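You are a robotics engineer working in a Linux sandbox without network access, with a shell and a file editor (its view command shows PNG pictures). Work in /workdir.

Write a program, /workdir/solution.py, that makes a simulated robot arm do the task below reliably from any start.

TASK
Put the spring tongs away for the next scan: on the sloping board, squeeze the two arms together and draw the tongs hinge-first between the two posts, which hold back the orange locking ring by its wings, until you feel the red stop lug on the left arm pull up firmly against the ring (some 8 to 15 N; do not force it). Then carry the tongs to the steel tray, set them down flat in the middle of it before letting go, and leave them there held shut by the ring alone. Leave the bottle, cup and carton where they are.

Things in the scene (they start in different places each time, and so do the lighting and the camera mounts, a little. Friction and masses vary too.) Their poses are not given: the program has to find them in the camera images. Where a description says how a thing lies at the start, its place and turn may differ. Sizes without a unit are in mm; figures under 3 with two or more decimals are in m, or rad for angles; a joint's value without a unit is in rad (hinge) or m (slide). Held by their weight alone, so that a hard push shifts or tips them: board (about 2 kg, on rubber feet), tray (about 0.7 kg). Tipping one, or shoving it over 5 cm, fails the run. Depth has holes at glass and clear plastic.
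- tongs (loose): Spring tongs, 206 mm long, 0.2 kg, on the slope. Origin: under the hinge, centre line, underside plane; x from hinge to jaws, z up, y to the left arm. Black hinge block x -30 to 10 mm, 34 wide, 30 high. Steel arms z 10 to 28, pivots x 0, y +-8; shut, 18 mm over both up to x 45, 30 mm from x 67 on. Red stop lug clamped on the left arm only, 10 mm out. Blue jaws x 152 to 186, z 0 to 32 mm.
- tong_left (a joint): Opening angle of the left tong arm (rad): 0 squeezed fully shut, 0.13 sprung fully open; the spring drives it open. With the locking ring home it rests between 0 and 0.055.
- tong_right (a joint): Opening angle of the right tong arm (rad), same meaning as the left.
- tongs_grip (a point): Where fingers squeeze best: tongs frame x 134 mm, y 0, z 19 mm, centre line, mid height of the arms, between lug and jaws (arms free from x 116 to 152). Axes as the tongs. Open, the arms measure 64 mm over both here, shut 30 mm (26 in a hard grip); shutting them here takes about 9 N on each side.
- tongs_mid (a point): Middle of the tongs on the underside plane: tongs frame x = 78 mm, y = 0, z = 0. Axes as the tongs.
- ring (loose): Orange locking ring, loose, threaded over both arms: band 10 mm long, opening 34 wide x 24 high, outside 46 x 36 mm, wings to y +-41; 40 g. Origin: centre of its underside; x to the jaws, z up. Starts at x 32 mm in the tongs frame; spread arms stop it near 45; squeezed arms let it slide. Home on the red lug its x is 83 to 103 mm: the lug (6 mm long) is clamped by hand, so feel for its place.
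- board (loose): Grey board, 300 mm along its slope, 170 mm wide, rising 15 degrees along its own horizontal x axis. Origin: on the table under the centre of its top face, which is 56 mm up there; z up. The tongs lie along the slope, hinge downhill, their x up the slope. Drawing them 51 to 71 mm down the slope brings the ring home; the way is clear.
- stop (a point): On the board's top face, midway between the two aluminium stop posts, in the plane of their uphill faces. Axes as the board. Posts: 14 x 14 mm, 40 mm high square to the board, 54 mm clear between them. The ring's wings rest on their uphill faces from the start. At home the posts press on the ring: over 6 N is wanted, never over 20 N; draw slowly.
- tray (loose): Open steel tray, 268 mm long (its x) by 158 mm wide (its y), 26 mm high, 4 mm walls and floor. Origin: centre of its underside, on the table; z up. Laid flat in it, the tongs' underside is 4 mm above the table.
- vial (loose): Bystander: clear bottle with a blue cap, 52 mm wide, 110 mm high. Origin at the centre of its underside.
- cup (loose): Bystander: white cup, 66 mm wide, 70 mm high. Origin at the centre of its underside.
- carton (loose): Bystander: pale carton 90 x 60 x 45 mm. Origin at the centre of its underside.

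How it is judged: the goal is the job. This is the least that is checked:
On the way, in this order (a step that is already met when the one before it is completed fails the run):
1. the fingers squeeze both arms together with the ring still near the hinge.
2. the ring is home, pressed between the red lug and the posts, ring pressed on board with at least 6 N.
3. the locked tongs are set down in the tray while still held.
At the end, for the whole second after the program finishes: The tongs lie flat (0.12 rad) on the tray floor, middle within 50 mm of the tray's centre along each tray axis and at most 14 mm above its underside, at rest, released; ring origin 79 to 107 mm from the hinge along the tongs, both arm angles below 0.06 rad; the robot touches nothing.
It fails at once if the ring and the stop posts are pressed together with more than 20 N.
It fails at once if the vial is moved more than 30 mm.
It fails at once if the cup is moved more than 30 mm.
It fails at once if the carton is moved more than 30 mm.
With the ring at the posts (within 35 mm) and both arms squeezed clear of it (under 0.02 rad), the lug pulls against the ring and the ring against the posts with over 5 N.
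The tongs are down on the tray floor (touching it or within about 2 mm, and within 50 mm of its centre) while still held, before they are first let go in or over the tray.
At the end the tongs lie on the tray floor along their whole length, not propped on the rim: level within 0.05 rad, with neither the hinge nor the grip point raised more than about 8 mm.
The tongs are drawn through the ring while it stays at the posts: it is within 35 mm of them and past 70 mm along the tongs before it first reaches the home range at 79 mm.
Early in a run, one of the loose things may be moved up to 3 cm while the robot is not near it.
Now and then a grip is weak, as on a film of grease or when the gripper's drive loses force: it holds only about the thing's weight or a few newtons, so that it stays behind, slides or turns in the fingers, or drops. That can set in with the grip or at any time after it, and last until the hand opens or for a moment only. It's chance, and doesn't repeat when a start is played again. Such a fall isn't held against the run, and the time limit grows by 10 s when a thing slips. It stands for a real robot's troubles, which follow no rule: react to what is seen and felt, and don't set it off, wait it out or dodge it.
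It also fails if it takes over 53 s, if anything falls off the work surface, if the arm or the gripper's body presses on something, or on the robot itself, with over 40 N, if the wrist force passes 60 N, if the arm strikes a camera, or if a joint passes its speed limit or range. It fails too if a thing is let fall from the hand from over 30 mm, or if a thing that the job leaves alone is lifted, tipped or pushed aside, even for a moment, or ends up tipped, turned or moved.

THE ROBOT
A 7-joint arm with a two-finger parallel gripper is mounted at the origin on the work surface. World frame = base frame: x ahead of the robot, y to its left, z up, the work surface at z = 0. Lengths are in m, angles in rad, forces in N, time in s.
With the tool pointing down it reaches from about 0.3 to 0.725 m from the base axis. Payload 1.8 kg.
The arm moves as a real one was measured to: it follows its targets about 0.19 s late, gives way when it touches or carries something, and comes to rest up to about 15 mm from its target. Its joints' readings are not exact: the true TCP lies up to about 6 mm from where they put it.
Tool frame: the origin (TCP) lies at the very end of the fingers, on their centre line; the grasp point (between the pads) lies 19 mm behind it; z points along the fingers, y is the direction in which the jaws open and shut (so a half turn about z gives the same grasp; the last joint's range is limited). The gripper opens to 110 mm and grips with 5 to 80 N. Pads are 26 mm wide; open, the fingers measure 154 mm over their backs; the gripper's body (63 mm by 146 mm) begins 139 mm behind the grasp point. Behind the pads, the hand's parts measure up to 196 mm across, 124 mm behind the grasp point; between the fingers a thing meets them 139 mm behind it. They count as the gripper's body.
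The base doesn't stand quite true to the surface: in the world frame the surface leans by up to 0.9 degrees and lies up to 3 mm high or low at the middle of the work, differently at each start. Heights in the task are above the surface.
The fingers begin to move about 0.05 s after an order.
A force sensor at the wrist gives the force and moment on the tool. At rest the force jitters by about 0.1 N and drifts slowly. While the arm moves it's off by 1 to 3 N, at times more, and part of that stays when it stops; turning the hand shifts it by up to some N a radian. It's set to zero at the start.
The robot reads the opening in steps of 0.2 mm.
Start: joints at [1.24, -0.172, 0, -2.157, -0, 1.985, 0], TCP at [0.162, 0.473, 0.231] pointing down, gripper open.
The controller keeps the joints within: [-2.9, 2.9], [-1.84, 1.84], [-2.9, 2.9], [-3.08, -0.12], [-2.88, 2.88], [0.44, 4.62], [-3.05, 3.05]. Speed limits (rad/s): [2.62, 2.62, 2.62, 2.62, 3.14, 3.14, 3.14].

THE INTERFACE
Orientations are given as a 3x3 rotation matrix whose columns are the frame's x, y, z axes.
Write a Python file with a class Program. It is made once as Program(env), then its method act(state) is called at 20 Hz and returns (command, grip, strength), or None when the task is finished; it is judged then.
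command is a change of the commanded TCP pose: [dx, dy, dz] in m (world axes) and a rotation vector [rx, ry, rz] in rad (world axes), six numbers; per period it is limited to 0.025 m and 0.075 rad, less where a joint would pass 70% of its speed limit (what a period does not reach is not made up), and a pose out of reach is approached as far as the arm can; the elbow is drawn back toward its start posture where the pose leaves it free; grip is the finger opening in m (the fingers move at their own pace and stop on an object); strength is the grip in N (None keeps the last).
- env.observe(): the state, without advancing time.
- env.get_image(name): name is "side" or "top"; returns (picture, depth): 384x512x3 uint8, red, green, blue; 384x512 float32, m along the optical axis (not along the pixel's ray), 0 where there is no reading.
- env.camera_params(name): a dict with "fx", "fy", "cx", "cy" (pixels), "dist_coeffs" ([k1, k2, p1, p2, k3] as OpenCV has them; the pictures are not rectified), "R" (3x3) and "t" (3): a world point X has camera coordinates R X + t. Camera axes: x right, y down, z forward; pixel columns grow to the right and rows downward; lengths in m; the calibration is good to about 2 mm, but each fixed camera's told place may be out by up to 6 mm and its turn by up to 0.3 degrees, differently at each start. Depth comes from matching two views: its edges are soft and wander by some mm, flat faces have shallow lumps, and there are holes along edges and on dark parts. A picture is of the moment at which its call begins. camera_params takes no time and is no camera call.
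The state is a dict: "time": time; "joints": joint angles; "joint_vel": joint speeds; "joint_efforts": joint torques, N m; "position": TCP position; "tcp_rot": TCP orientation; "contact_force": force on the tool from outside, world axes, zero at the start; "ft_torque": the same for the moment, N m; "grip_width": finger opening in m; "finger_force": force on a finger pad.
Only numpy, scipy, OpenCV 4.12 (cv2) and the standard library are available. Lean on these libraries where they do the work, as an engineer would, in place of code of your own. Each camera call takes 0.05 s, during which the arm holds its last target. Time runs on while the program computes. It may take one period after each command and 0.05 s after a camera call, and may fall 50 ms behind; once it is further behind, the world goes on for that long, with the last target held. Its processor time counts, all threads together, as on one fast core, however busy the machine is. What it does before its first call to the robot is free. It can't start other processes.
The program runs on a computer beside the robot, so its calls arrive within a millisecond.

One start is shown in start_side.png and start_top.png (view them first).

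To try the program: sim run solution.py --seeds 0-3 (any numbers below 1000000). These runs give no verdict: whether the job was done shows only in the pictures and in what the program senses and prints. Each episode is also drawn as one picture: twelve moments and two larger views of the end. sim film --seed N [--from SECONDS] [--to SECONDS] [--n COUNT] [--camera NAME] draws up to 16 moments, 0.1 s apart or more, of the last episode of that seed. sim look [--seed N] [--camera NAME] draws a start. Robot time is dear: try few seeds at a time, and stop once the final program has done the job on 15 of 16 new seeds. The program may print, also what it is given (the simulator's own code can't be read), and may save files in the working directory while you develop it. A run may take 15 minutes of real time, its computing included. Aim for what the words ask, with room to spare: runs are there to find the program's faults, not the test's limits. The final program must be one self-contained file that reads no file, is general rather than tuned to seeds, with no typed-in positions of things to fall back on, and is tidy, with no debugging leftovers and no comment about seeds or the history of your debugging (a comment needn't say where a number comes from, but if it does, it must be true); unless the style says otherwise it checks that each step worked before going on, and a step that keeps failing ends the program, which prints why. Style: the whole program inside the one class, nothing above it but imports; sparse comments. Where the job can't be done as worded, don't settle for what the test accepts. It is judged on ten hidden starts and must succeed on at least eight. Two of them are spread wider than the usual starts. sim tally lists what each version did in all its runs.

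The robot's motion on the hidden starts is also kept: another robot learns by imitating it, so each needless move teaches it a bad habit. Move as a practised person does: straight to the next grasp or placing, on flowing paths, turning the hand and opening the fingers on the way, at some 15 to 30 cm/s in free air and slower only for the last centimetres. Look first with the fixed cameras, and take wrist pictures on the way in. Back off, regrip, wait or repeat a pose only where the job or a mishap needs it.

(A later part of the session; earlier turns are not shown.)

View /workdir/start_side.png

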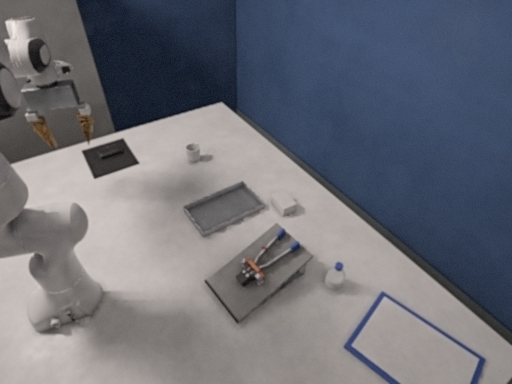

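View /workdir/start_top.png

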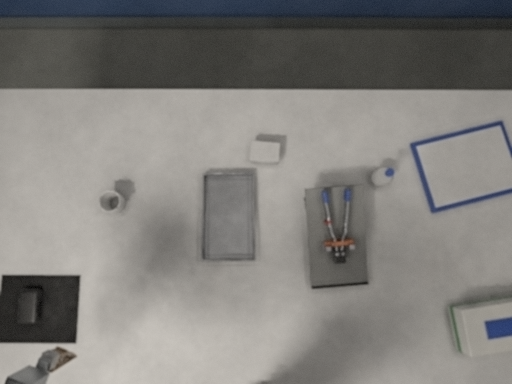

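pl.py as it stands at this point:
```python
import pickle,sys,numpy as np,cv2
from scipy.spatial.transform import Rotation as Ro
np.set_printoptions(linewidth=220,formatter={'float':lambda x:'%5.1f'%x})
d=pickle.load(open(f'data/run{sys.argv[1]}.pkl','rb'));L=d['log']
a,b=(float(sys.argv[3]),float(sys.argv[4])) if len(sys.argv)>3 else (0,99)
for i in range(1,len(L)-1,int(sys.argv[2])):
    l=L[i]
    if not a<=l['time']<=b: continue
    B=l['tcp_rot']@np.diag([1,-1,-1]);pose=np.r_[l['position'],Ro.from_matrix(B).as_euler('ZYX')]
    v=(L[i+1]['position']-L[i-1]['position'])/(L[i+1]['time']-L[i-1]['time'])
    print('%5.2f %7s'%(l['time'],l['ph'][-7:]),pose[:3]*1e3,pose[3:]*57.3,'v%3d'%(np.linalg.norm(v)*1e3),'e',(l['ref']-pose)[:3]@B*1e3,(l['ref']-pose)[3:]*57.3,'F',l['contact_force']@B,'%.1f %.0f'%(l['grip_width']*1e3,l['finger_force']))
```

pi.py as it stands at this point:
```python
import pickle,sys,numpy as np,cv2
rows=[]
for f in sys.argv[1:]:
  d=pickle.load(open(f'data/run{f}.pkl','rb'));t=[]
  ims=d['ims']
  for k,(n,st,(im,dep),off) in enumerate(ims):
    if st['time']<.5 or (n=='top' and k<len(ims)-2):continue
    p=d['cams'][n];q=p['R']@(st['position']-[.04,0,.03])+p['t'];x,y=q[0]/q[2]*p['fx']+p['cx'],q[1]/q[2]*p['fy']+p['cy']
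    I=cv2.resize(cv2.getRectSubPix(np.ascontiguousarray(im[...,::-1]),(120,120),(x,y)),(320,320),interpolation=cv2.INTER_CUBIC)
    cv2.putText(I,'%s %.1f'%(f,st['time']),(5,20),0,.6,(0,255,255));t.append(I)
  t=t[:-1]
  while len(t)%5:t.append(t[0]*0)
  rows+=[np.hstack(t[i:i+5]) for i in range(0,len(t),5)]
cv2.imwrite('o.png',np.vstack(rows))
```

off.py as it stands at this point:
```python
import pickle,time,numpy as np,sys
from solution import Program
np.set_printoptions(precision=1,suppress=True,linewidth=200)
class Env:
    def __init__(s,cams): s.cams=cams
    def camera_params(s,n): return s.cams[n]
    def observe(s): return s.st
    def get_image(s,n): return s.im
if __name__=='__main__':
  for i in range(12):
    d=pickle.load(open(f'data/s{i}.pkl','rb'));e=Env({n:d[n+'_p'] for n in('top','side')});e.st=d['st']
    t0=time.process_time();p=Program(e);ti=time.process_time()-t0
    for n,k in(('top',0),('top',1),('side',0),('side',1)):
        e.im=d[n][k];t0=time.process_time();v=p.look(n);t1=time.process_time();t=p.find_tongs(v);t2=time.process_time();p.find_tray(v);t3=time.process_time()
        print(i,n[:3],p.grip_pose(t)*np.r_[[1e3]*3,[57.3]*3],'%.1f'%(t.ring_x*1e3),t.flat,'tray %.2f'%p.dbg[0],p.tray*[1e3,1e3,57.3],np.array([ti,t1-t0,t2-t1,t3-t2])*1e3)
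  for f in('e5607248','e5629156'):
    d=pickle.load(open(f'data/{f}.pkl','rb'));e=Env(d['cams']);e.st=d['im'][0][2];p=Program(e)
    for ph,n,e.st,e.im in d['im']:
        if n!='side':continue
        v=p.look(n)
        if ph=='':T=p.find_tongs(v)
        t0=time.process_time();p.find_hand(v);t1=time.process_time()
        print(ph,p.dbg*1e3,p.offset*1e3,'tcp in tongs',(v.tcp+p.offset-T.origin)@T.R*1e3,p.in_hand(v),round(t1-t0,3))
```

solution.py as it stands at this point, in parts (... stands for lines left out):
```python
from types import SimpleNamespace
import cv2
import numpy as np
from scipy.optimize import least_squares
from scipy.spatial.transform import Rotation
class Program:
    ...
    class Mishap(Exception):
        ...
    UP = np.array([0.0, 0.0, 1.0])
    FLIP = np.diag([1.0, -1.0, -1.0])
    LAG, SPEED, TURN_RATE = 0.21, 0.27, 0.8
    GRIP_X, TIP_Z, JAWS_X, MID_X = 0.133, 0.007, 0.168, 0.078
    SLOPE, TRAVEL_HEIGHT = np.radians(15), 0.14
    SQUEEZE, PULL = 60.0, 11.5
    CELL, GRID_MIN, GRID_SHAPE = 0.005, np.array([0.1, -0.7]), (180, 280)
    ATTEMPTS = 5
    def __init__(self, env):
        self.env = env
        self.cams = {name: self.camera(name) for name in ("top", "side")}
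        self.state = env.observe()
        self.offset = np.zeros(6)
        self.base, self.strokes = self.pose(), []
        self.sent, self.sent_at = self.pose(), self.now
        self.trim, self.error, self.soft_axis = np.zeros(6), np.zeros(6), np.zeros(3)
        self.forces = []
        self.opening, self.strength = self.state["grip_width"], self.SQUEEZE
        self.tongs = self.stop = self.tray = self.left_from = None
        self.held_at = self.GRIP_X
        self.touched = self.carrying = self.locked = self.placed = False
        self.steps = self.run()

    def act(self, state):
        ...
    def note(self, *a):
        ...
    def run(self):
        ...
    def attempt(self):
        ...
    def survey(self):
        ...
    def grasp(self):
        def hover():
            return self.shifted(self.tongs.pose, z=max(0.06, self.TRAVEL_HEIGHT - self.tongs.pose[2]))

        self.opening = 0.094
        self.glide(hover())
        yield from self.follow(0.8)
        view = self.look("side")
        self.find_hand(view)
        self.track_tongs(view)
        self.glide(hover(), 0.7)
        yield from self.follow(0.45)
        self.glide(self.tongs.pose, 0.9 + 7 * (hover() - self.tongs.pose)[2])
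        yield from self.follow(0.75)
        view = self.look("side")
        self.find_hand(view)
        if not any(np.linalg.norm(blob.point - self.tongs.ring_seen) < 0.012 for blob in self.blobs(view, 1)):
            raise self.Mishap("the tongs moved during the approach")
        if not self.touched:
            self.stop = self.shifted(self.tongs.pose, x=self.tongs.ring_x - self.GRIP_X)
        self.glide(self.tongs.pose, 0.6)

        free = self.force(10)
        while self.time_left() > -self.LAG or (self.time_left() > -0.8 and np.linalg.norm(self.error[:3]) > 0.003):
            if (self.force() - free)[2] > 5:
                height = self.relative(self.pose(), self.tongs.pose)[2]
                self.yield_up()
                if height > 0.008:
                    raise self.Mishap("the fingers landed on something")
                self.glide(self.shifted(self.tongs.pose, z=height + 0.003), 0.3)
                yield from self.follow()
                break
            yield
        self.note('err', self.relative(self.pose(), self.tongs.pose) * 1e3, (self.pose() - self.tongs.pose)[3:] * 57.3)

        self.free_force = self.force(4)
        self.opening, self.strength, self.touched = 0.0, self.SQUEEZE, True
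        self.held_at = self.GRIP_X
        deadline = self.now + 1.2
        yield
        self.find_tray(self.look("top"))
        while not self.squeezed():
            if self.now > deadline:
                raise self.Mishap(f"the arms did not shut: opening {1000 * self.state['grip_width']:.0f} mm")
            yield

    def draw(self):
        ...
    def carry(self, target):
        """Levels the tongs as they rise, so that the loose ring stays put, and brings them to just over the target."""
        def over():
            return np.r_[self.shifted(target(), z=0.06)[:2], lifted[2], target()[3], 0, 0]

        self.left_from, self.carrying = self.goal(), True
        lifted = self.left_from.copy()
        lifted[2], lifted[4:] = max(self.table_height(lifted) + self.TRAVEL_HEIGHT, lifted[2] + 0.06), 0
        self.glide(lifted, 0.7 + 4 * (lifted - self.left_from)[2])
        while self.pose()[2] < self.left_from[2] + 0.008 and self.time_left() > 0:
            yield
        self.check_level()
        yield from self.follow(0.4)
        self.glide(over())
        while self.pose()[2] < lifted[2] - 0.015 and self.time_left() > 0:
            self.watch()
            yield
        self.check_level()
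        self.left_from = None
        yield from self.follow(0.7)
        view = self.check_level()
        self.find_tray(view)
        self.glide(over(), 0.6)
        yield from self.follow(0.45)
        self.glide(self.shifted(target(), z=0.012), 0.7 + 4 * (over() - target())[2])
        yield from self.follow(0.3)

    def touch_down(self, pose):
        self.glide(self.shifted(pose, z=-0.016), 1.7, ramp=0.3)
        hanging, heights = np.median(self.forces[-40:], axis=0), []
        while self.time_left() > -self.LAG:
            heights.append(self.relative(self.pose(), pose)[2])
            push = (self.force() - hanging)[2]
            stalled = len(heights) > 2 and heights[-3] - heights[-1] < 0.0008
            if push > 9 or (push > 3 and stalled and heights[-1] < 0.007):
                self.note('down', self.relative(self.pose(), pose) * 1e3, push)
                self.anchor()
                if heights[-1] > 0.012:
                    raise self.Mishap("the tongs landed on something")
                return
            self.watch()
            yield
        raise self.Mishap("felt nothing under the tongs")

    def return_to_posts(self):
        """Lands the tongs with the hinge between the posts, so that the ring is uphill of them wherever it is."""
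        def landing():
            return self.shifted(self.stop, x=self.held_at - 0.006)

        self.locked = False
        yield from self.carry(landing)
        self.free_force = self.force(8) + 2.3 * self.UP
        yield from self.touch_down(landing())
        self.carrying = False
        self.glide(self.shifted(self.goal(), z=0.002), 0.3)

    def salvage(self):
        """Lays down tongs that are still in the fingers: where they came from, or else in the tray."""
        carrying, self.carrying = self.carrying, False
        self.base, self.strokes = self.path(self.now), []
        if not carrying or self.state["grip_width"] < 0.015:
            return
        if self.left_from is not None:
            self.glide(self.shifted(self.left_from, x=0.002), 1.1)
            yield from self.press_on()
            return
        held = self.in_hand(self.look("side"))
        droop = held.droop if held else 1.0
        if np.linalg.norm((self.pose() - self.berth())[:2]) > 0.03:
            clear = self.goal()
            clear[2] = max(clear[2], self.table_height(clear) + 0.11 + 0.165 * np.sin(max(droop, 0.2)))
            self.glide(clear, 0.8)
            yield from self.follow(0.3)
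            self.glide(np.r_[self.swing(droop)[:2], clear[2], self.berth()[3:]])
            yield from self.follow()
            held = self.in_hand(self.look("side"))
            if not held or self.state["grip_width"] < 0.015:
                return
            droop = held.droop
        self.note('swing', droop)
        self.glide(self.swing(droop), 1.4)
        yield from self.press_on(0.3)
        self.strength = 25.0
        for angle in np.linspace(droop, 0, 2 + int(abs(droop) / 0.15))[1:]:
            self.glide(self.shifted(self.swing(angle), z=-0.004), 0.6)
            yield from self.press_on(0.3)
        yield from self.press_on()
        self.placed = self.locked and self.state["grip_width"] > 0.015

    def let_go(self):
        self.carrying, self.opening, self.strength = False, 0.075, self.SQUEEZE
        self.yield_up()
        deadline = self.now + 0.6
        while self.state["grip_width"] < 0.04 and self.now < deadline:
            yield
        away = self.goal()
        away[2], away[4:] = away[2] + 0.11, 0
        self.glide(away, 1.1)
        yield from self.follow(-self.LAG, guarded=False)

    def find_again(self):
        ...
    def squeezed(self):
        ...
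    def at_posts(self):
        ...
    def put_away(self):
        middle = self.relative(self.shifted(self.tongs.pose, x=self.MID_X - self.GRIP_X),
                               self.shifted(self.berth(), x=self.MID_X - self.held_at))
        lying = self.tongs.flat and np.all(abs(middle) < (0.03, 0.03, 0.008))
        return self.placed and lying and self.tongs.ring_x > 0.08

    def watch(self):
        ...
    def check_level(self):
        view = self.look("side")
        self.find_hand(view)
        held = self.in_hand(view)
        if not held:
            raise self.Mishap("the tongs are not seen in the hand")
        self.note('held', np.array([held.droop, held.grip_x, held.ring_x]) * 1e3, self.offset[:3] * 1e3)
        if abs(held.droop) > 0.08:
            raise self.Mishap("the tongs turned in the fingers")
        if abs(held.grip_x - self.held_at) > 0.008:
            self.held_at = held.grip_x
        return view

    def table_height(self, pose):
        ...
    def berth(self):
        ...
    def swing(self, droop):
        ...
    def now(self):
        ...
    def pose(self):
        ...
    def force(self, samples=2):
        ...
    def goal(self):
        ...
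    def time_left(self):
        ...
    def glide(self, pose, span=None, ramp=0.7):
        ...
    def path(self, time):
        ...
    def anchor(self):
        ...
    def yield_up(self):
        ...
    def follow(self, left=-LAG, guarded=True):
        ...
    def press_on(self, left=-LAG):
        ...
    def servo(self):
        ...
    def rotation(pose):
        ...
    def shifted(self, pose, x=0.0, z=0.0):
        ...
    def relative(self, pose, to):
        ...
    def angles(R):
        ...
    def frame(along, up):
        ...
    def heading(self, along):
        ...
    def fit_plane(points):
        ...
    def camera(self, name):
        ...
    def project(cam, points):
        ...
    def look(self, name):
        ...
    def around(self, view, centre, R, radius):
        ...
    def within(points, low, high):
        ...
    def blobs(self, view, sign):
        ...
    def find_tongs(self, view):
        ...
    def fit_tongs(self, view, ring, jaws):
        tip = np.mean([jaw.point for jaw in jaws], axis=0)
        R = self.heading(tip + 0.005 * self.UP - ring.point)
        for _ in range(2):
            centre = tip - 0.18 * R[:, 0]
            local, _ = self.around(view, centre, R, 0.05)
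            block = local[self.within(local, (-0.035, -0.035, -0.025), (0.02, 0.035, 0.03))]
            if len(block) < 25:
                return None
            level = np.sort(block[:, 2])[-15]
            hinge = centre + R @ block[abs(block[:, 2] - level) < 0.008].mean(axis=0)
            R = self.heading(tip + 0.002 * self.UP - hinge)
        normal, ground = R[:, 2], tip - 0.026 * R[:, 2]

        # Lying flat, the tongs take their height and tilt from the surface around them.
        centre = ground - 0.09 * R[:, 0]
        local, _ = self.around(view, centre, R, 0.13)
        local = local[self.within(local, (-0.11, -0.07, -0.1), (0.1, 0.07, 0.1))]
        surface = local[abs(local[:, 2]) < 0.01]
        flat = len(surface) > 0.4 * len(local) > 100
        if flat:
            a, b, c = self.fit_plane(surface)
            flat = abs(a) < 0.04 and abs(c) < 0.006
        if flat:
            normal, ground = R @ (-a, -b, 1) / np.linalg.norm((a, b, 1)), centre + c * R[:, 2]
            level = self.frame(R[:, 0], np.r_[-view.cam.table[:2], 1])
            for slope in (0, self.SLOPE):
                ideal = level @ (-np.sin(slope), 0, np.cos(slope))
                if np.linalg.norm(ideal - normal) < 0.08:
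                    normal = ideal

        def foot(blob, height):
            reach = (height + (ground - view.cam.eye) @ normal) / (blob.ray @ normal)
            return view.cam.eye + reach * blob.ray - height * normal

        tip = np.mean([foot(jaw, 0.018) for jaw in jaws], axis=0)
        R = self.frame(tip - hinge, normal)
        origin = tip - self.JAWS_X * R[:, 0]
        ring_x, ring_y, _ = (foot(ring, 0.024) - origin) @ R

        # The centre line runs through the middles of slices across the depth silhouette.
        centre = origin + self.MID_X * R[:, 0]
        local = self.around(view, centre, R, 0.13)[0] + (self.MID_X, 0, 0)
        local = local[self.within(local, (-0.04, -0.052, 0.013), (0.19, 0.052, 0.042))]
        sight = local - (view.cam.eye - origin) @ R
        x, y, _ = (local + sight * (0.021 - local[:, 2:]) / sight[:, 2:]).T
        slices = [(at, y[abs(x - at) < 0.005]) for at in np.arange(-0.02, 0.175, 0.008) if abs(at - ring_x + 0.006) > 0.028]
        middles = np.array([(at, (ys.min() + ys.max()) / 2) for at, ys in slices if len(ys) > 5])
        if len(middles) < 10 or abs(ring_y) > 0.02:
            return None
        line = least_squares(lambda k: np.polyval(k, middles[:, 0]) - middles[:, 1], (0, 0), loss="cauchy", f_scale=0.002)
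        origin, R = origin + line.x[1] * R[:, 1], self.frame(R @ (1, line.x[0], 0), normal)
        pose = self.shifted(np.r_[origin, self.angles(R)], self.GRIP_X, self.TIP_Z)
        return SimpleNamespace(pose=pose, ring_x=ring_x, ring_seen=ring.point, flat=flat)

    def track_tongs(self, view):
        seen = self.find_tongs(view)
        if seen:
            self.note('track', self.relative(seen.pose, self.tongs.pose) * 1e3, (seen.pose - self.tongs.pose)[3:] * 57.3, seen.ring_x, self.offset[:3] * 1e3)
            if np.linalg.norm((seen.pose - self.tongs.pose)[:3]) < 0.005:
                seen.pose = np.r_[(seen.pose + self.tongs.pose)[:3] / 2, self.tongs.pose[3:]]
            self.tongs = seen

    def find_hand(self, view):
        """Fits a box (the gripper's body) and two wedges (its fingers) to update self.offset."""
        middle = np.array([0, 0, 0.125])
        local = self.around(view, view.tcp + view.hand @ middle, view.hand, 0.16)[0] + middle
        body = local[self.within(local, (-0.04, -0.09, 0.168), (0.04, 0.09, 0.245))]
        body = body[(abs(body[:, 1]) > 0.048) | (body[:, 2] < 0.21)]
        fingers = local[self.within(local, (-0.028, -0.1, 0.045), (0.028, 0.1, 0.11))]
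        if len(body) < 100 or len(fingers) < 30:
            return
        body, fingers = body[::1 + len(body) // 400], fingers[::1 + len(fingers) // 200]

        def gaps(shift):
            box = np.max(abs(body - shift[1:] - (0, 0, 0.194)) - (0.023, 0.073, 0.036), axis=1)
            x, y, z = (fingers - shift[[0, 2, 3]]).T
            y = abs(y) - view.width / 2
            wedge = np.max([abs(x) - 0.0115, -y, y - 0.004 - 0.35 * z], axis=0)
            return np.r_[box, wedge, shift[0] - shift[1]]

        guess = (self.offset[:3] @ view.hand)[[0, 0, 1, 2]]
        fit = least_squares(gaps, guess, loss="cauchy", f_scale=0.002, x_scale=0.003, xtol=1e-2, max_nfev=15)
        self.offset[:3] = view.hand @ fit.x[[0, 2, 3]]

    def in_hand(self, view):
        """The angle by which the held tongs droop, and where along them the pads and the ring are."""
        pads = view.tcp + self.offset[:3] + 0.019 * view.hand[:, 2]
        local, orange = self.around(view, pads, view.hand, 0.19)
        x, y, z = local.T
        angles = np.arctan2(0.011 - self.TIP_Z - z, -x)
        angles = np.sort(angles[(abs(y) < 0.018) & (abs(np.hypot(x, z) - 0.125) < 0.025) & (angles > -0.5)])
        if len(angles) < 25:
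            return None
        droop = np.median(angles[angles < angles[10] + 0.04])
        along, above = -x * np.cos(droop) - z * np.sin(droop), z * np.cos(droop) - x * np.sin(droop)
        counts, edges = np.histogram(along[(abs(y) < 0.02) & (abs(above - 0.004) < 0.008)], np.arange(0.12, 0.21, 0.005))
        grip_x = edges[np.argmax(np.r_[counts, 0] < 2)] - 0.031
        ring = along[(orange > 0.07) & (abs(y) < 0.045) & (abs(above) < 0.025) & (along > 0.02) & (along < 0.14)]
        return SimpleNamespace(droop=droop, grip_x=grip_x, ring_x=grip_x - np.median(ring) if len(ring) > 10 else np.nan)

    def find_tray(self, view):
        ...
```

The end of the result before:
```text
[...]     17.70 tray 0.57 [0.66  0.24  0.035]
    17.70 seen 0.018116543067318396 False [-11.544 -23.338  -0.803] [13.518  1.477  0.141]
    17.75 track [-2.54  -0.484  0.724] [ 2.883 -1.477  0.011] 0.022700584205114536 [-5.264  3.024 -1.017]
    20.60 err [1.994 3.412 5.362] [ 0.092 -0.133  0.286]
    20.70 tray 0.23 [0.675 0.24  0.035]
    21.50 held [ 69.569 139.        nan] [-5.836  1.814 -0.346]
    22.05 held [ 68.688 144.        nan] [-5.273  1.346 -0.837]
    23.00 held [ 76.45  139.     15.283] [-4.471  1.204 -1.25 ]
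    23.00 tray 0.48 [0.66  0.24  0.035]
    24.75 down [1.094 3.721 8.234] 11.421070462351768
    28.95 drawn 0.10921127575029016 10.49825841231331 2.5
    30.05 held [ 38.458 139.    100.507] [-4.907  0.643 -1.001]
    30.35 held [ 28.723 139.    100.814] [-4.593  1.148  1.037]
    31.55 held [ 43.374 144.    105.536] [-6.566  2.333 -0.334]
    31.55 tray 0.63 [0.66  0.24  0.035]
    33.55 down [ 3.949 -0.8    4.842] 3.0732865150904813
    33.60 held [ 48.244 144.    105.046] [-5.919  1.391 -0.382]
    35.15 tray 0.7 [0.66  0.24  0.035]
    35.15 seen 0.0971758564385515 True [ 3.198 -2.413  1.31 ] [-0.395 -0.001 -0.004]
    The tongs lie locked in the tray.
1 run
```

```bash
cd /workdir; sim film --seed 22 --from 9.8 --to 17.3 --n 16 --camera side; sim film --seed 21 --from 7.8 --to 11.4 --n 12 --camera side; python3 pl.py 22 3 9.8 17; python3 pi.py 21
```

```text
picture: /workdir/pics/part_0_22.png
picture: /workdir/pics/part_1_21.png
 9.85 t/carry [574.8 -102.1 143.8] [  5.1  -0.5   0.3] v 84 e [ -0.2   3.2  -3.3] [ -0.0   0.5  -0.3] F [ -0.8  -1.5  -0.5] 22.8 60
10.00 t/carry [582.8 -83.2 140.2] [  5.5   0.1   0.3] v191 e [  0.4   4.1   0.6] [  0.0  -0.1  -0.3] F [  0.4  -2.2  -2.4] 22.8 60
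10.15 t/carry [595.2 -50.7 137.8] [  6.2   0.3   0.4] v263 e [  0.9   2.1   3.0] [ -0.0  -0.3  -0.4] F [  1.6   0.3  -2.5] 22.8 60
10.30 t/carry [609.8 -11.7 138.6] [  7.1   0.3   0.4] v280 e [  1.7  -0.5   2.2] [ -0.1  -0.3  -0.4] F [  0.1  -0.2  -1.3] 29.2 9
10.45 t/carry [624.3  27.1 140.0] [  8.0   0.3   0.4] v269 e [  3.0  -2.3   0.8] [ -0.2  -0.3  -0.4] F [ -0.2   1.2  -2.5] 29.2 9
10.60 t/carry [639.8  63.8 140.3] [  8.8   0.3   0.4] v262 e [  3.5  -1.8   0.6] [ -0.2  -0.3  -0.4] F [ -0.5  -0.4  -2.4] 29.2 9
10.85 salvage [662.0 117.1 138.9] [ 10.5   0.8  -0.2] v178 e [ 25.7  30.2   2.5] [  0.1  -0.8   0.2] F [ -1.1  -0.6  -2.3] 31.2 9
11.00 salvage [671.8 132.9 137.1] [ 11.1   1.4  -0.9] v173 e [ 13.3  16.2   4.4] [ -0.5  -1.4   0.9] F [ -4.1  -5.2  -3.5] 23.0 60
11.15 salvage [685.9 156.8 142.0] [ 11.2   0.9  -0.8] v149 e [ -5.1  -4.5   1.9] [ -0.7  -0.9   0.8] F [  0.1  -0.6  -3.2] 22.8 60
11.30 salvage [692.3 166.1 156.3] [ 11.2   0.5  -0.8] v167 e [-13.1 -12.4   6.1] [ -0.6  -0.5   0.8] F [ -0.4   1.7  -4.7] 22.8 60
11.45 salvage [698.5 167.9 188.5] [ 10.8  -0.1  -0.7] v235 e [-19.4 -13.1   6.0] [ -0.2   0.1   0.7] F [  0.2  -0.5  -3.9] 22.8 60
11.60 salvage [701.4 168.0 219.0] [ 10.6  -0.5  -0.6] v151 e [-22.2 -12.7   2.1] [  0.0   0.5   0.6] F [  0.3   1.0  -1.4] 22.8 60
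11.75 salvage [698.6 168.8 231.9] [ 10.5  -0.6  -0.3] v 47 e [-20.3 -10.8  -1.5] [  0.2   0.6   0.3] F [  0.3  -0.3  -1.4] 22.8 60
11.90 salvage [693.0 174.0 232.0] [ 10.8  -0.2  -0.1] v 81 e [-17.7  -5.4  -1.3] [  0.1   0.3   0.1] F [ -0.1  -1.5  -1.0] 22.8 60
12.05 salvage [684.7 188.4 228.7] [ 11.4   0.4  -0.1] v132 e [-15.3  -3.3   1.8] [ -0.0  -0.1   0.1] F [ -0.1  -0.0  -2.4] 22.8 60
12.20 salvage [675.5 205.1 227.9] [ 12.0   0.7  -0.1] v106 e [-12.1  -6.0   2.6] [ -0.2  -0.3   0.1] F [  0.2   1.2  -2.5] 22.8 60
12.35 salvage [667.2 212.0 229.4] [ 12.2   1.0  -0.1] v 50 e [ -6.5  -7.1   1.0] [ -0.2  -0.5   0.2] F [ -0.6   1.1  -2.5] 22.8 60
12.50 ress_on [661.4 208.1 231.7] [ 12.0   1.3  -0.3] v 38 e [ -0.1  -3.6  -1.1] [ -0.0  -0.8   0.3] F [ -0.8   0.3  -2.0] 22.8 60
12.70 ress_on [659.4 204.5 232.3] [ 11.7   1.1  -0.2] v  7 e [  2.6  -0.4  -1.7] [  0.3  -0.6   0.2] F [ -0.2  -0.0  -2.1] 22.8 60
12.85 ress_on [659.7 204.7 230.3] [ 11.6   0.9  -0.1] v 19 e [  2.2  -0.5   0.1] [  0.4  -0.4   0.1] F [ -0.5   0.5  -2.2] 22.8 60
13.00 ress_on [660.5 204.6 226.3] [ 11.5   0.8  -0.0] v 39 e [  1.6  -0.3   0.6] [  0.5  -0.2   0.1] F [ -0.4   0.4  -1.7] 22.8 60
13.15 ress_on [661.5 204.5 217.4] [ 11.5   0.6   0.0] v 83 e [  0.8  -0.0  -0.5] [  0.5  -0.1   0.0] F [ -0.1   0.0  -2.0] 22.8 60
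13.30 ress_on [661.1 204.3 201.4] [ 11.5   0.5   0.1] v126 e [  1.5   0.2  -1.8] [  0.6  -0.0  -0.0] F [ -0.2   0.1  -1.1] 22.8 60
13.45 ress_on [659.3 203.5 180.5] [ 11.5   0.6   0.1] v148 e [  3.8   0.5  -3.3] [  0.5  -0.0  -0.1] F [ -1.4  -0.1  -1.3] 22.8 60
13.60 ress_on [658.0 202.8 157.8] [ 11.5   0.6   0.1] v147 e [  5.5   1.0  -3.4] [  0.5  -0.1  -0.1] F [ -0.0   0.2  -3.6] 22.8 60
13.75 ress_on [657.8 202.6 137.8] [ 11.6   0.7   0.1] v111 e [  6.1   1.1  -1.6] [  0.4  -0.2  -0.1] F [ -0.1   1.0  -3.3] 26.8 25
13.90 ress_on [662.0 203.4 128.6] [ 11.7   0.2   0.2] v 23 e [  2.0   1.2  -3.5] [  0.3   0.3  -0.2] F [  1.2  -0.0   2.4] 26.8 25
14.05 ress_on [662.6 203.6 127.5] [ 11.7   0.2   0.2] v 18 e [  2.6   1.0  -8.0] [  0.3   0.3  -0.2] F [  0.8   0.2   4.3] 26.8 25
14.20 ress_on [666.4 204.8 124.3] [ 11.9  -0.1   0.2] v 52 e [  4.0   0.7 -12.1] [  0.1   0.6  -0.2] F [  0.8  -0.0   6.6] 26.8 25
14.35 ress_on [674.6 205.9 117.0] [ 11.9  -0.3   0.2] v 93 e [  2.5   1.4 -13.7] [  0.1   0.8  -0.2] F [  2.6  -0.3   6.3] 26.8 25
14.50 ress_on [685.2 207.9 105.9] [ 12.0  -0.6   0.2] v104 e [ -2.1   1.5 -10.8] [  0.0   1.1  -0.2] F [  5.0   0.4   6.9] 26.5 25
14.65 ress_on [694.2 210.2  94.7] [ 12.1  -0.7   0.2] v 84 e [ -5.7   1.2  -7.8] [ -0.1   1.3  -0.2] F [  6.1  -0.6   5.7] 26.5 25
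14.80 ress_on [699.7 211.8  85.1] [ 12.1  -0.6   0.2] v 72 e [ -6.5   0.8  -6.9] [ -0.1   1.1  -0.2] F [  4.2  -0.2   5.6] 26.5 25
14.95 ress_on [700.4 212.9  73.9] [ 12.1  -0.1   0.1] v 75 e [ -3.3  -0.1  -3.8] [ -0.1   0.6  -0.1] F [  2.8   0.2   3.6] 26.5 25
15.10 ress_on [700.2 213.4  63.5] [ 12.2   0.5   0.1] v 61 e [ -0.3  -0.7  -0.9] [ -0.2   0.1  -0.1] F [  2.8   0.3   2.9] 26.5 25
15.25 ress_on [700.8 213.5  55.1] [ 12.2   0.8   0.0] v 52 e [  2.1  -0.6  -1.7] [ -0.2  -0.3  -0.0] F [  3.2   0.2   2.9] 26.5 25
15.40 ress_on [702.3 213.6  47.6] [ 12.1   1.0   0.0] v 55 e [  2.6  -0.4  -2.0] [ -0.1  -0.5   0.0] F [  2.6  -0.1   3.2] 26.5 25
15.55 ress_on [703.9 213.7  38.0] [ 12.1   1.1  -0.0] v 72 e [  2.8  -0.2  -2.0] [ -0.1  -0.6   0.0] F [  2.3   0.4   2.7] 26.2 25
15.70 ress_on [705.1 213.9  26.5] [ 12.1   1.1  -0.0] v 79 e [  2.8  -0.1  -1.0] [ -0.1  -0.5   0.0] F [  2.7  -0.2   1.6] 26.2 25
15.85 ress_on [705.7 214.0  15.1] [ 12.1   1.1  -0.0] v 63 e [  2.7  -0.0  -0.3] [ -0.1  -0.6   0.0] F [  2.3   0.2   2.5] 26.2 25
16.00 ress_on [706.3 214.2  11.4] [ 12.1   1.1  -0.0] v  0 e [  2.4  -0.1  -3.7] [ -0.1  -0.5   0.0] F [ -1.8  -0.4   5.5] 26.2 25
16.15  let_go [706.3 214.2  11.4] [ 12.1   1.1  -0.0] v  2 e [  0.0   0.0   0.0] [  0.0   0.0   0.0] F [ -1.8  -0.1   6.2] 26.2 25
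16.30  let_go [705.5 217.4  11.4] [ 11.9   1.1   0.3] v 24 e [  0.1  -3.3   0.1] [  0.1  -0.0  -0.4] F [ -1.4   1.0   2.1] 48.8 4
16.45  let_go [705.5 217.3  11.2] [ 12.0   1.1   0.2] v 19 e [  0.2  -3.2   0.3] [  0.1  -0.0  -0.2] F [ -0.8   0.8  -0.2] 73.8 0
16.60  let_go [706.3 214.5  11.2] [ 11.8   1.0   0.1] v  6 e [ -0.1  -0.3   0.7] [  0.2   0.0  -0.1] F [ -0.3   0.7   0.5] 75.0 0
16.75  let_go [708.0 215.1  13.0] [ 11.8   0.8   0.1] v 45 e [ -1.9  -0.6   5.5] [  0.2   0.2  -0.1] F [ -0.8   1.3  -0.3] 75.0 0
16.90  let_go [714.0 216.8  25.2] [ 11.8  -0.1   0.1] v138 e [ -8.0  -0.9  11.5] [  0.2   0.9  -0.2] F [  0.2   0.4  -2.4] 75.0 0
```

View /workdir/pics/part_0_22.png

View /workdir/o.png

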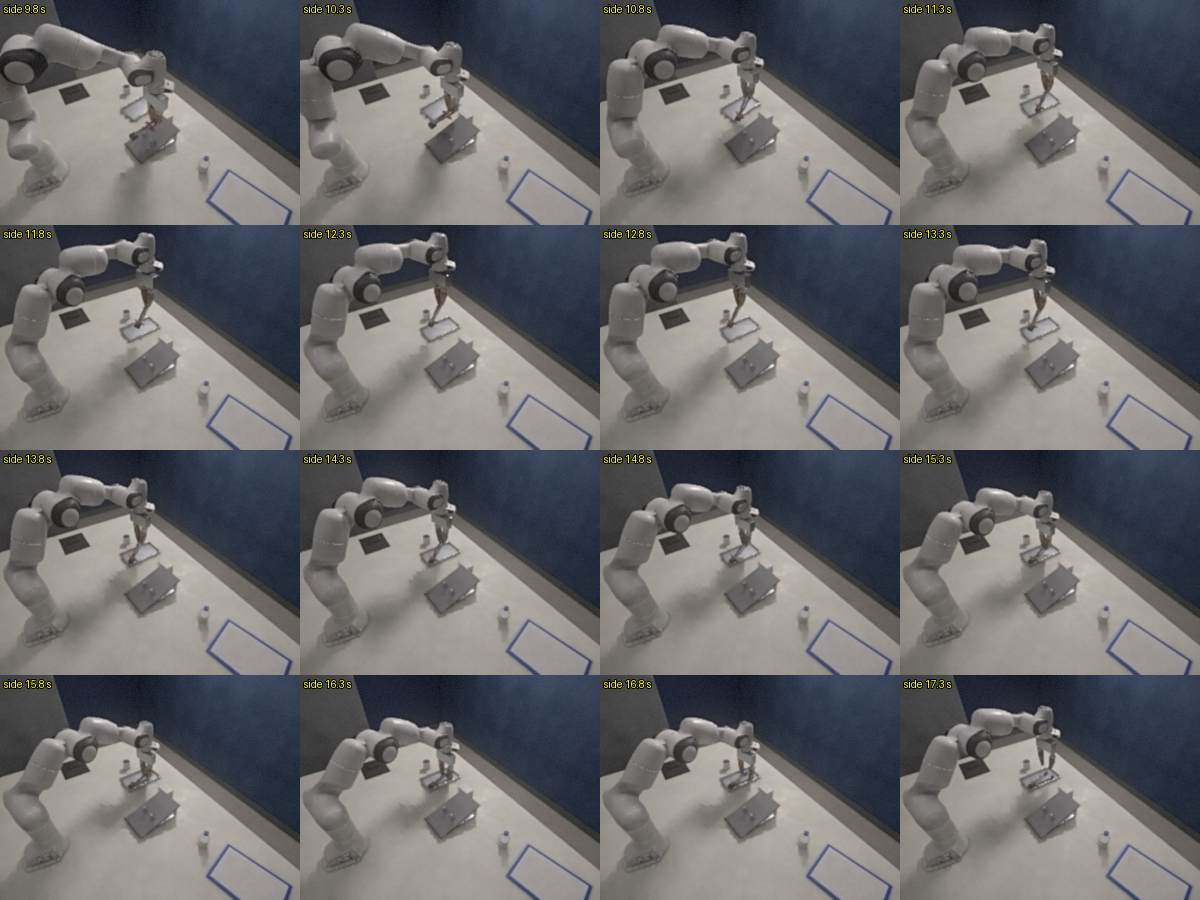

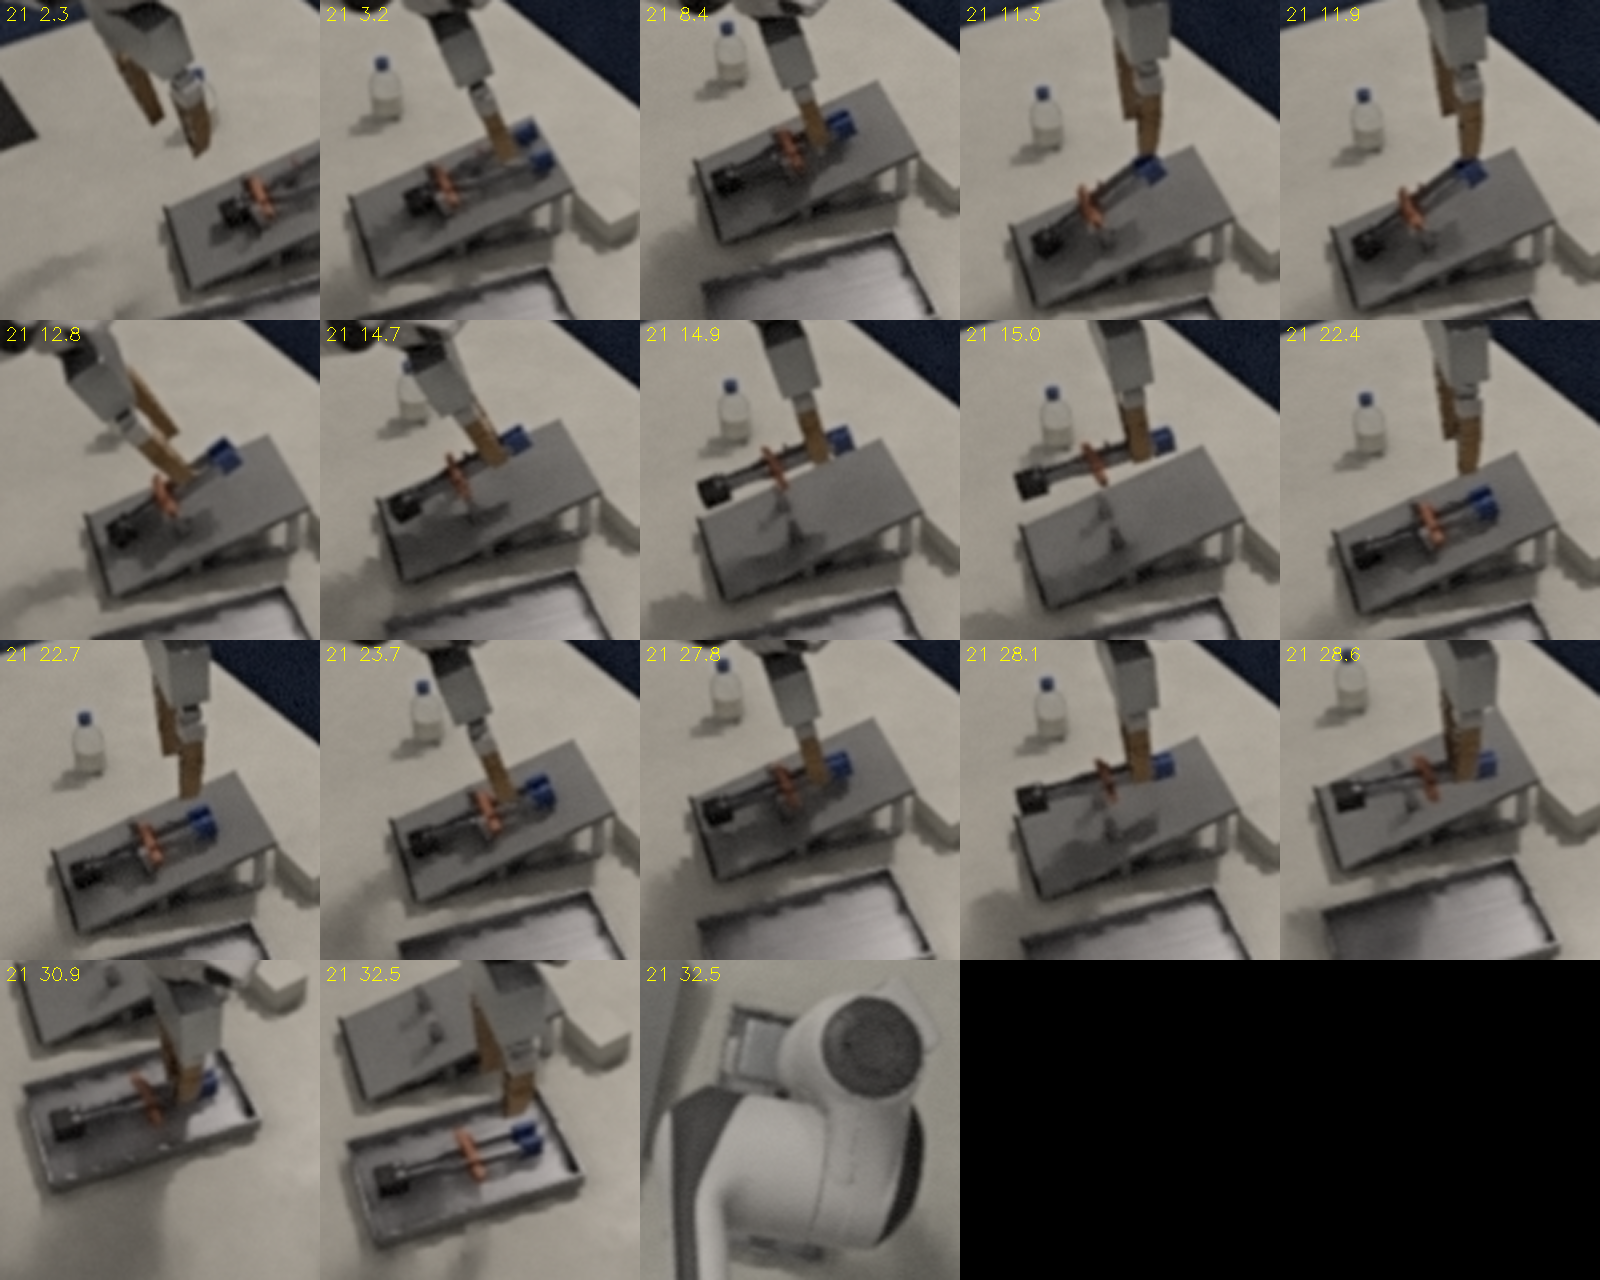

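```bash
cd /workdir; cat > off4.py <<'E'
from off import *
import cv2
def load(s):
    d=pickle.load(open(f'data/run{s}.pkl','rb'));e=Env(d['cams']);e.st=d['ims'][0][1];p=Program(e);p.note=lambda *a:0
    for n,e.st,e.im,off in d['ims'][:2]: p.look(n)
    def view(t):
        n,e.st,e.im,off=min([x for x in d['ims'] if x[0]=='side'],key=lambda x:abs(x[1]['time']-t));p.offset=off.copy();return p.look(n)
    return d,e,p,view
if __name__=='__main__':
  row=[]
  for s,t in((21,0.05),(21,2.3),(22,17.65),(22,17.7),(20,17.85)):
    d,e,p,view=load(s);v=view(t);T=p.find_tongs(v);print(s,t,T.pose*np.r_[[1e3]*3,[57.3]*3],T.ring_x,T.flat)
    R=p.rotation(T.pose);o=p.shifted(T.pose,-p.GRIP_X,-p.TIP_Z)[:3]
    g=np.dstack(np.meshgrid(np.arange(-.08,.08,.0005)[::-1],np.arange(-.08,.22,.0005)[::-1]))[...,::-1]
    W=o+np.dstack([g,np.full(g.shape[:2],.028)])@R.T
    px=p.project(v.cam,W).astype(np.float32)
    h=((v.points-o)@R[:,2]).astype(np.float32)
    a=cv2.remap(e.im[0][...,::-1].copy(),px,None,cv2.INTER_CUBIC)
    b=cv2.applyColorMap(np.clip((cv2.remap(h,px,None,cv2.INTER_NEAREST)+.01)/.055*255,0,255).astype(np.uint8),cv2.COLORMAP_TURBO)
    for I in(a,b):
        cv2.line(I,(160,0),(160,600),(0,255,0))
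        for x in(0,.168,T.ring_x):cv2.line(I,(0,int(440-x*2e3)),(400,int(440-x*2e3)),(0,255,0))
    row.append(np.vstack([a,b]))
  cv2.imwrite('o.png',np.hstack(row))
E
python3 off4.py
```

View /workdir/o.png

```text
21 0.05 [670.2 111.8  80.4 -14.7 -14.2  -1.3] 0.032820914889016436 True
21 2.3 [667.6 107.9  85.3 -16.6 -16.6  -0.1] 0.03369972958563546 False
22 17.65 [704.3 218.2   8.8  15.5   2.    0.1] 0.018116543067318396 False
22 17.7 [702.  217.1   9.6  18.4   0.5   0.1] 0.022700584205114536 True
20 17.85 [576.5  99.4   8.2  18.   -0.3  -0.8] 0.07908528452689274 True
```

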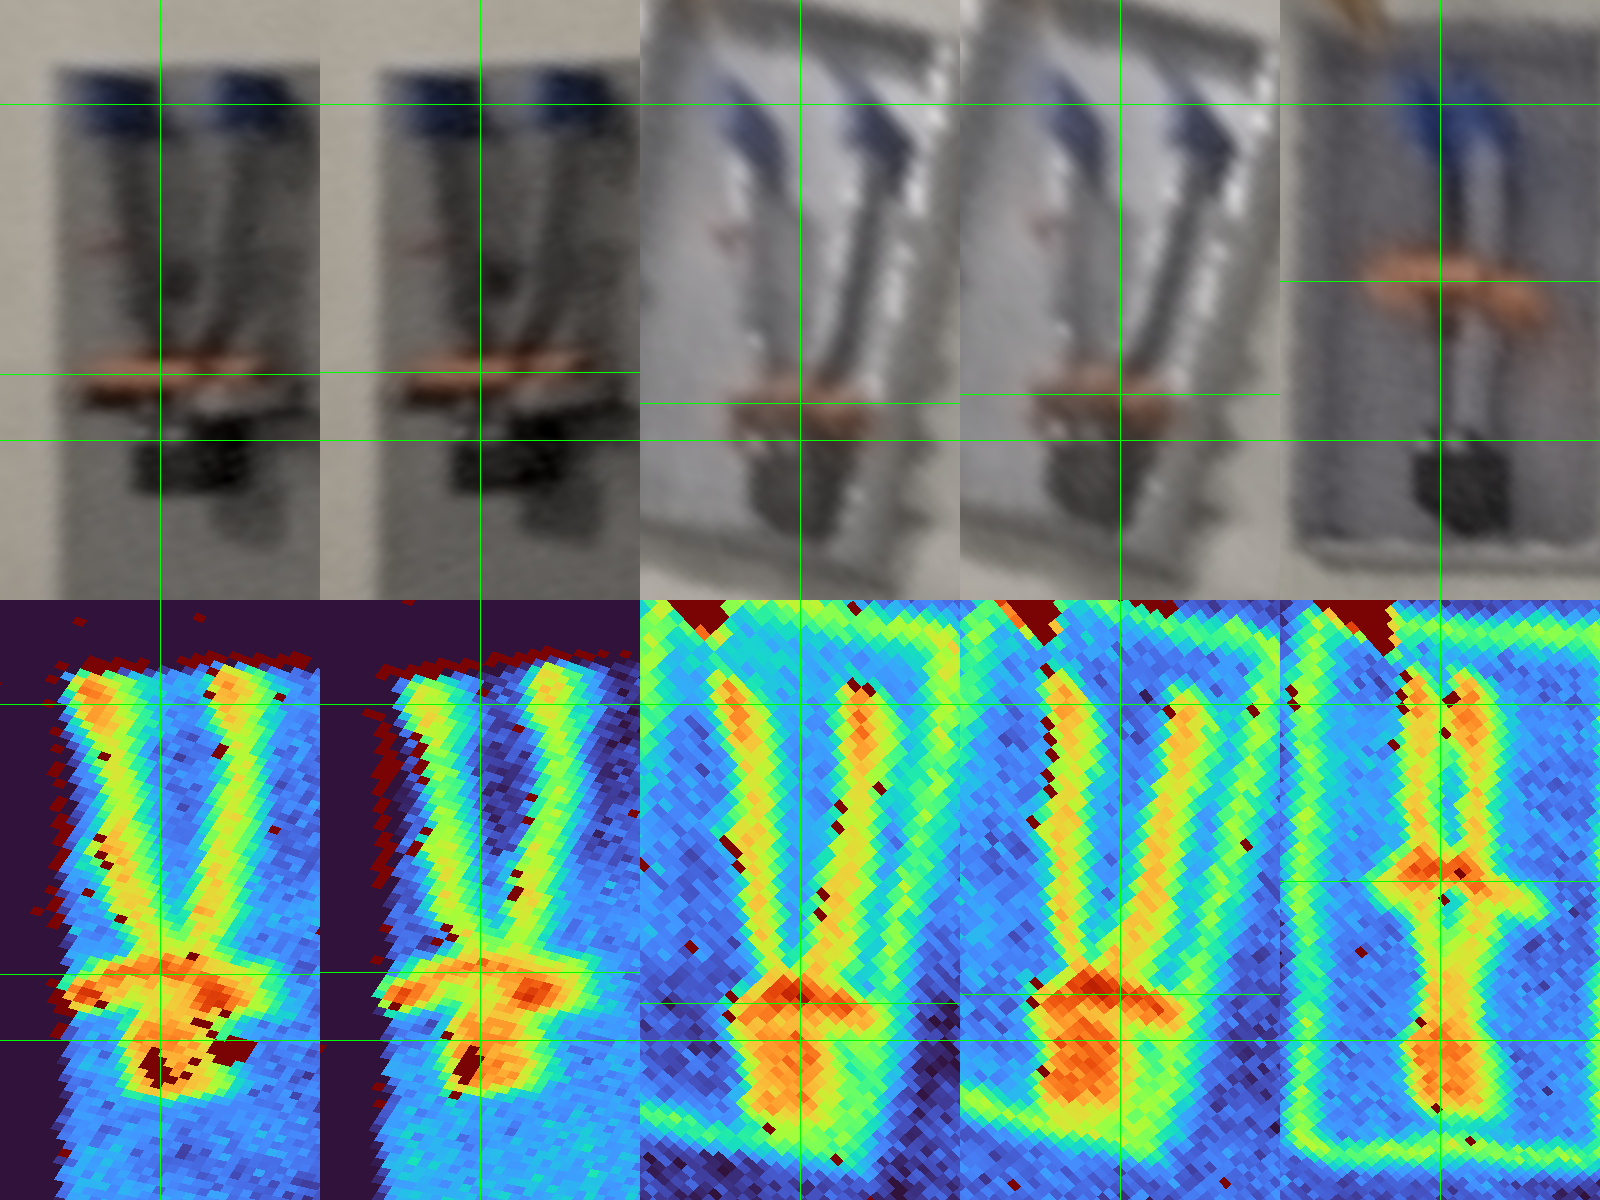

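```bash
cd /workdir; python3 - <<'E'
s=open('solution.py').read()
def rep(a,b):
    global s
    assert s.count(a)==1,a
    s=s.replace(a,b)
rep("abs(a) < 0.04 and abs(c) < 0.006","abs(a) < 0.07 and abs(c) < 0.008")
rep(s[s.index("        def foot(blob"):s.index("        R = self.frame(tip - hinge, normal)")],'''        def foot(blob):
            reach = (0.021 + (ground - view.cam.eye) @ normal) / (blob.ray @ normal)
            return view.cam.eye + reach * blob.ray - 0.021 * normal

        tip = np.mean([foot(jaw) for jaw in jaws], axis=0)
''')
rep("foot(ring, 0.024)","foot(ring)")
rep(s[s.index("        if seen:\n"):s.index("    def find_hand")],'''        if not seen:
            return
        self.note('track', self.relative(seen.pose, self.tongs.pose) * 1e3, (seen.pose - self.tongs.pose)[3:] * 57.3, seen.ring_x, self.offset[:3] * 1e3)
        change = np.linalg.norm((seen.pose - self.tongs.pose)[:3])
        if change < 0.005:
            self.tongs.pose[:3] = (self.tongs.pose + seen.pose)[:3] / 2
        elif np.linalg.norm(seen.ring_seen - self.tongs.ring_seen) > change / 2:
            self.tongs = seen

''')
rep('''        if not any(np.linalg.norm(blob.point - self.tongs.ring_seen) < 0.012 for blob in self.blobs(view, 1)):
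            raise self.Mishap("the tongs moved during the approach")
        if not self.touched:
''','''        if not self.touched:
            rings = [blob.point for blob in self.blobs(view, 1) if blob.area > 5e-4]
            if rings and np.linalg.norm(rings - self.tongs.ring_seen, axis=1).min() > 0.012:
                raise self.Mishap("the tongs moved during the approach")
''')
rep("        self.held_at = self.GRIP_X\n        self.touched","        self.holds, self.held_at, self.droop, self.free_force = [], self.GRIP_X, 0.0, np.zeros(3)\n        self.touched")
rep("        self.held_at = self.GRIP_X\n        deadline","        self.holds, self.held_at, self.droop = [], self.GRIP_X, 0.0\n        deadline")
rep('''        if abs(held.grip_x - self.held_at) > 0.008:
            self.held_at = held.grip_x
''','''        self.holds.append((held.grip_x - self.GRIP_X, held.droop))
        if len(self.holds) == 3:
            slid, droop = np.median(self.holds, axis=0)
            self.held_at = self.GRIP_X + slid * (abs(slid) > 0.008)
            self.droop = droop - np.clip(droop, -0.025, 0.025)
''')
rep("np.arange(0.12, 0.21, 0.005))","np.arange(0.12, 0.177, 0.004))")
rep("edges[np.argmax(np.r_[counts, 0] < 2)] - 0.031","edges[1:][counts > 1].max(initial=0.12) - 0.032")
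rep('''        self.glide(self.shifted(target(), z=0.012),''','''        self.glide(self.shifted(target(), z=0.012) + (0, 0, 0, 0, self.droop, 0),''')
rep("self.glide(self.shifted(pose, z=-0.016), 1.7, ramp=0.3)","self.glide(self.shifted(self.goal(), z=-0.028), 1.7, ramp=0.3)")
rep("hanging, heights = np.median(self.forces[-40:], axis=0), []","self.free_force, heights = np.median(self.forces[-40:], axis=0), []")
rep("(self.force() - hanging)[2]","(self.force() - self.free_force)[2]")
rep("        self.free_force = self.force(8) + 2.3 * self.UP\n","")
rep("        self.glide(self.shifted(self.goal(), z=0.002), 0.3)\n","        self.yield_up()\n        self.glide(self.shifted(self.goal(), z=0.002), 0.3)\n")
rep("self.base, self.strokes = self.path(self.now), []","self.base, self.strokes = 0.3 * self.path(self.now) + 0.7 * (self.pose() - self.offset), []")
rep("self.shifted(self.left_from, x=0.002), 1.1)","self.shifted(self.left_from, x=0.005), 1.0)")
rep("self.tongs.ring_x > 0.08\n","self.tongs.ring_x > 0.078\n")
open('solution.py','w').write(s)
E
cat > off5.py <<'E'
from off4 import *
tr={2:84.5,3:87.9,5:82.9,6:89.6,7:100.2,8:94.9,9:96.1,10:100.4,11:94.2,12:85.8,13:91.8}
for s in tr:
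    d,e,p,view=load(s);ts=[x[1]['time'] for x in d['ims'] if x[0]=='side']
    T0=p.find_tongs(view(0));T=p.find_tongs(view(ts[-2]))
    print(s,'start %.1f'%(T0.ring_x*1e3),'end err %.1f'%(T.ring_x*1e3-tr[s]),np.array([p.in_hand(view(t)).grip_x*1e3 for t in ts[3:7]]))
d,e,p,view=load(20);print(p.find_tongs(view(17.85)).ring_x)
d,e,p,view=load(21);print([p.in_hand(view(t)).grip_x for t in(14.7,14.9,15.0)])
E
python3 off5.py
```

```text
2 start 33.4 end err 3.5 [132. 132. 132. 132.]
3 start 35.9 end err 2.3 [136. 136. 136. 136.]
5 start 33.2 end err 0.4 [136. 136. 140. 136.]
6 start 34.8 end err 0.5 [136. 132. 136. 132.]
7 start 32.4 end err 2.3 [132. 132. 136. 136.]
8 start 36.4 end err 4.2 [132. 132. 132. 132.]
9 start 33.7 end err 1.6 [136. 136. 140. 140.]
10 start 34.3 end err 1.3 [132. 128. 132. 136.]
11 start 30.7 end err 0.3 [132. 132. 136. 136.]
12 start 32.2 end err -0.1 [132. 132. 136. 136.]
13 start 33.0 end err 1.7 [136. 132. 136. 132.]
0.08362890337806372
[np.float64(0.12800000000000003), np.float64(0.12800000000000003), np.float64(0.13200000000000003)]
```

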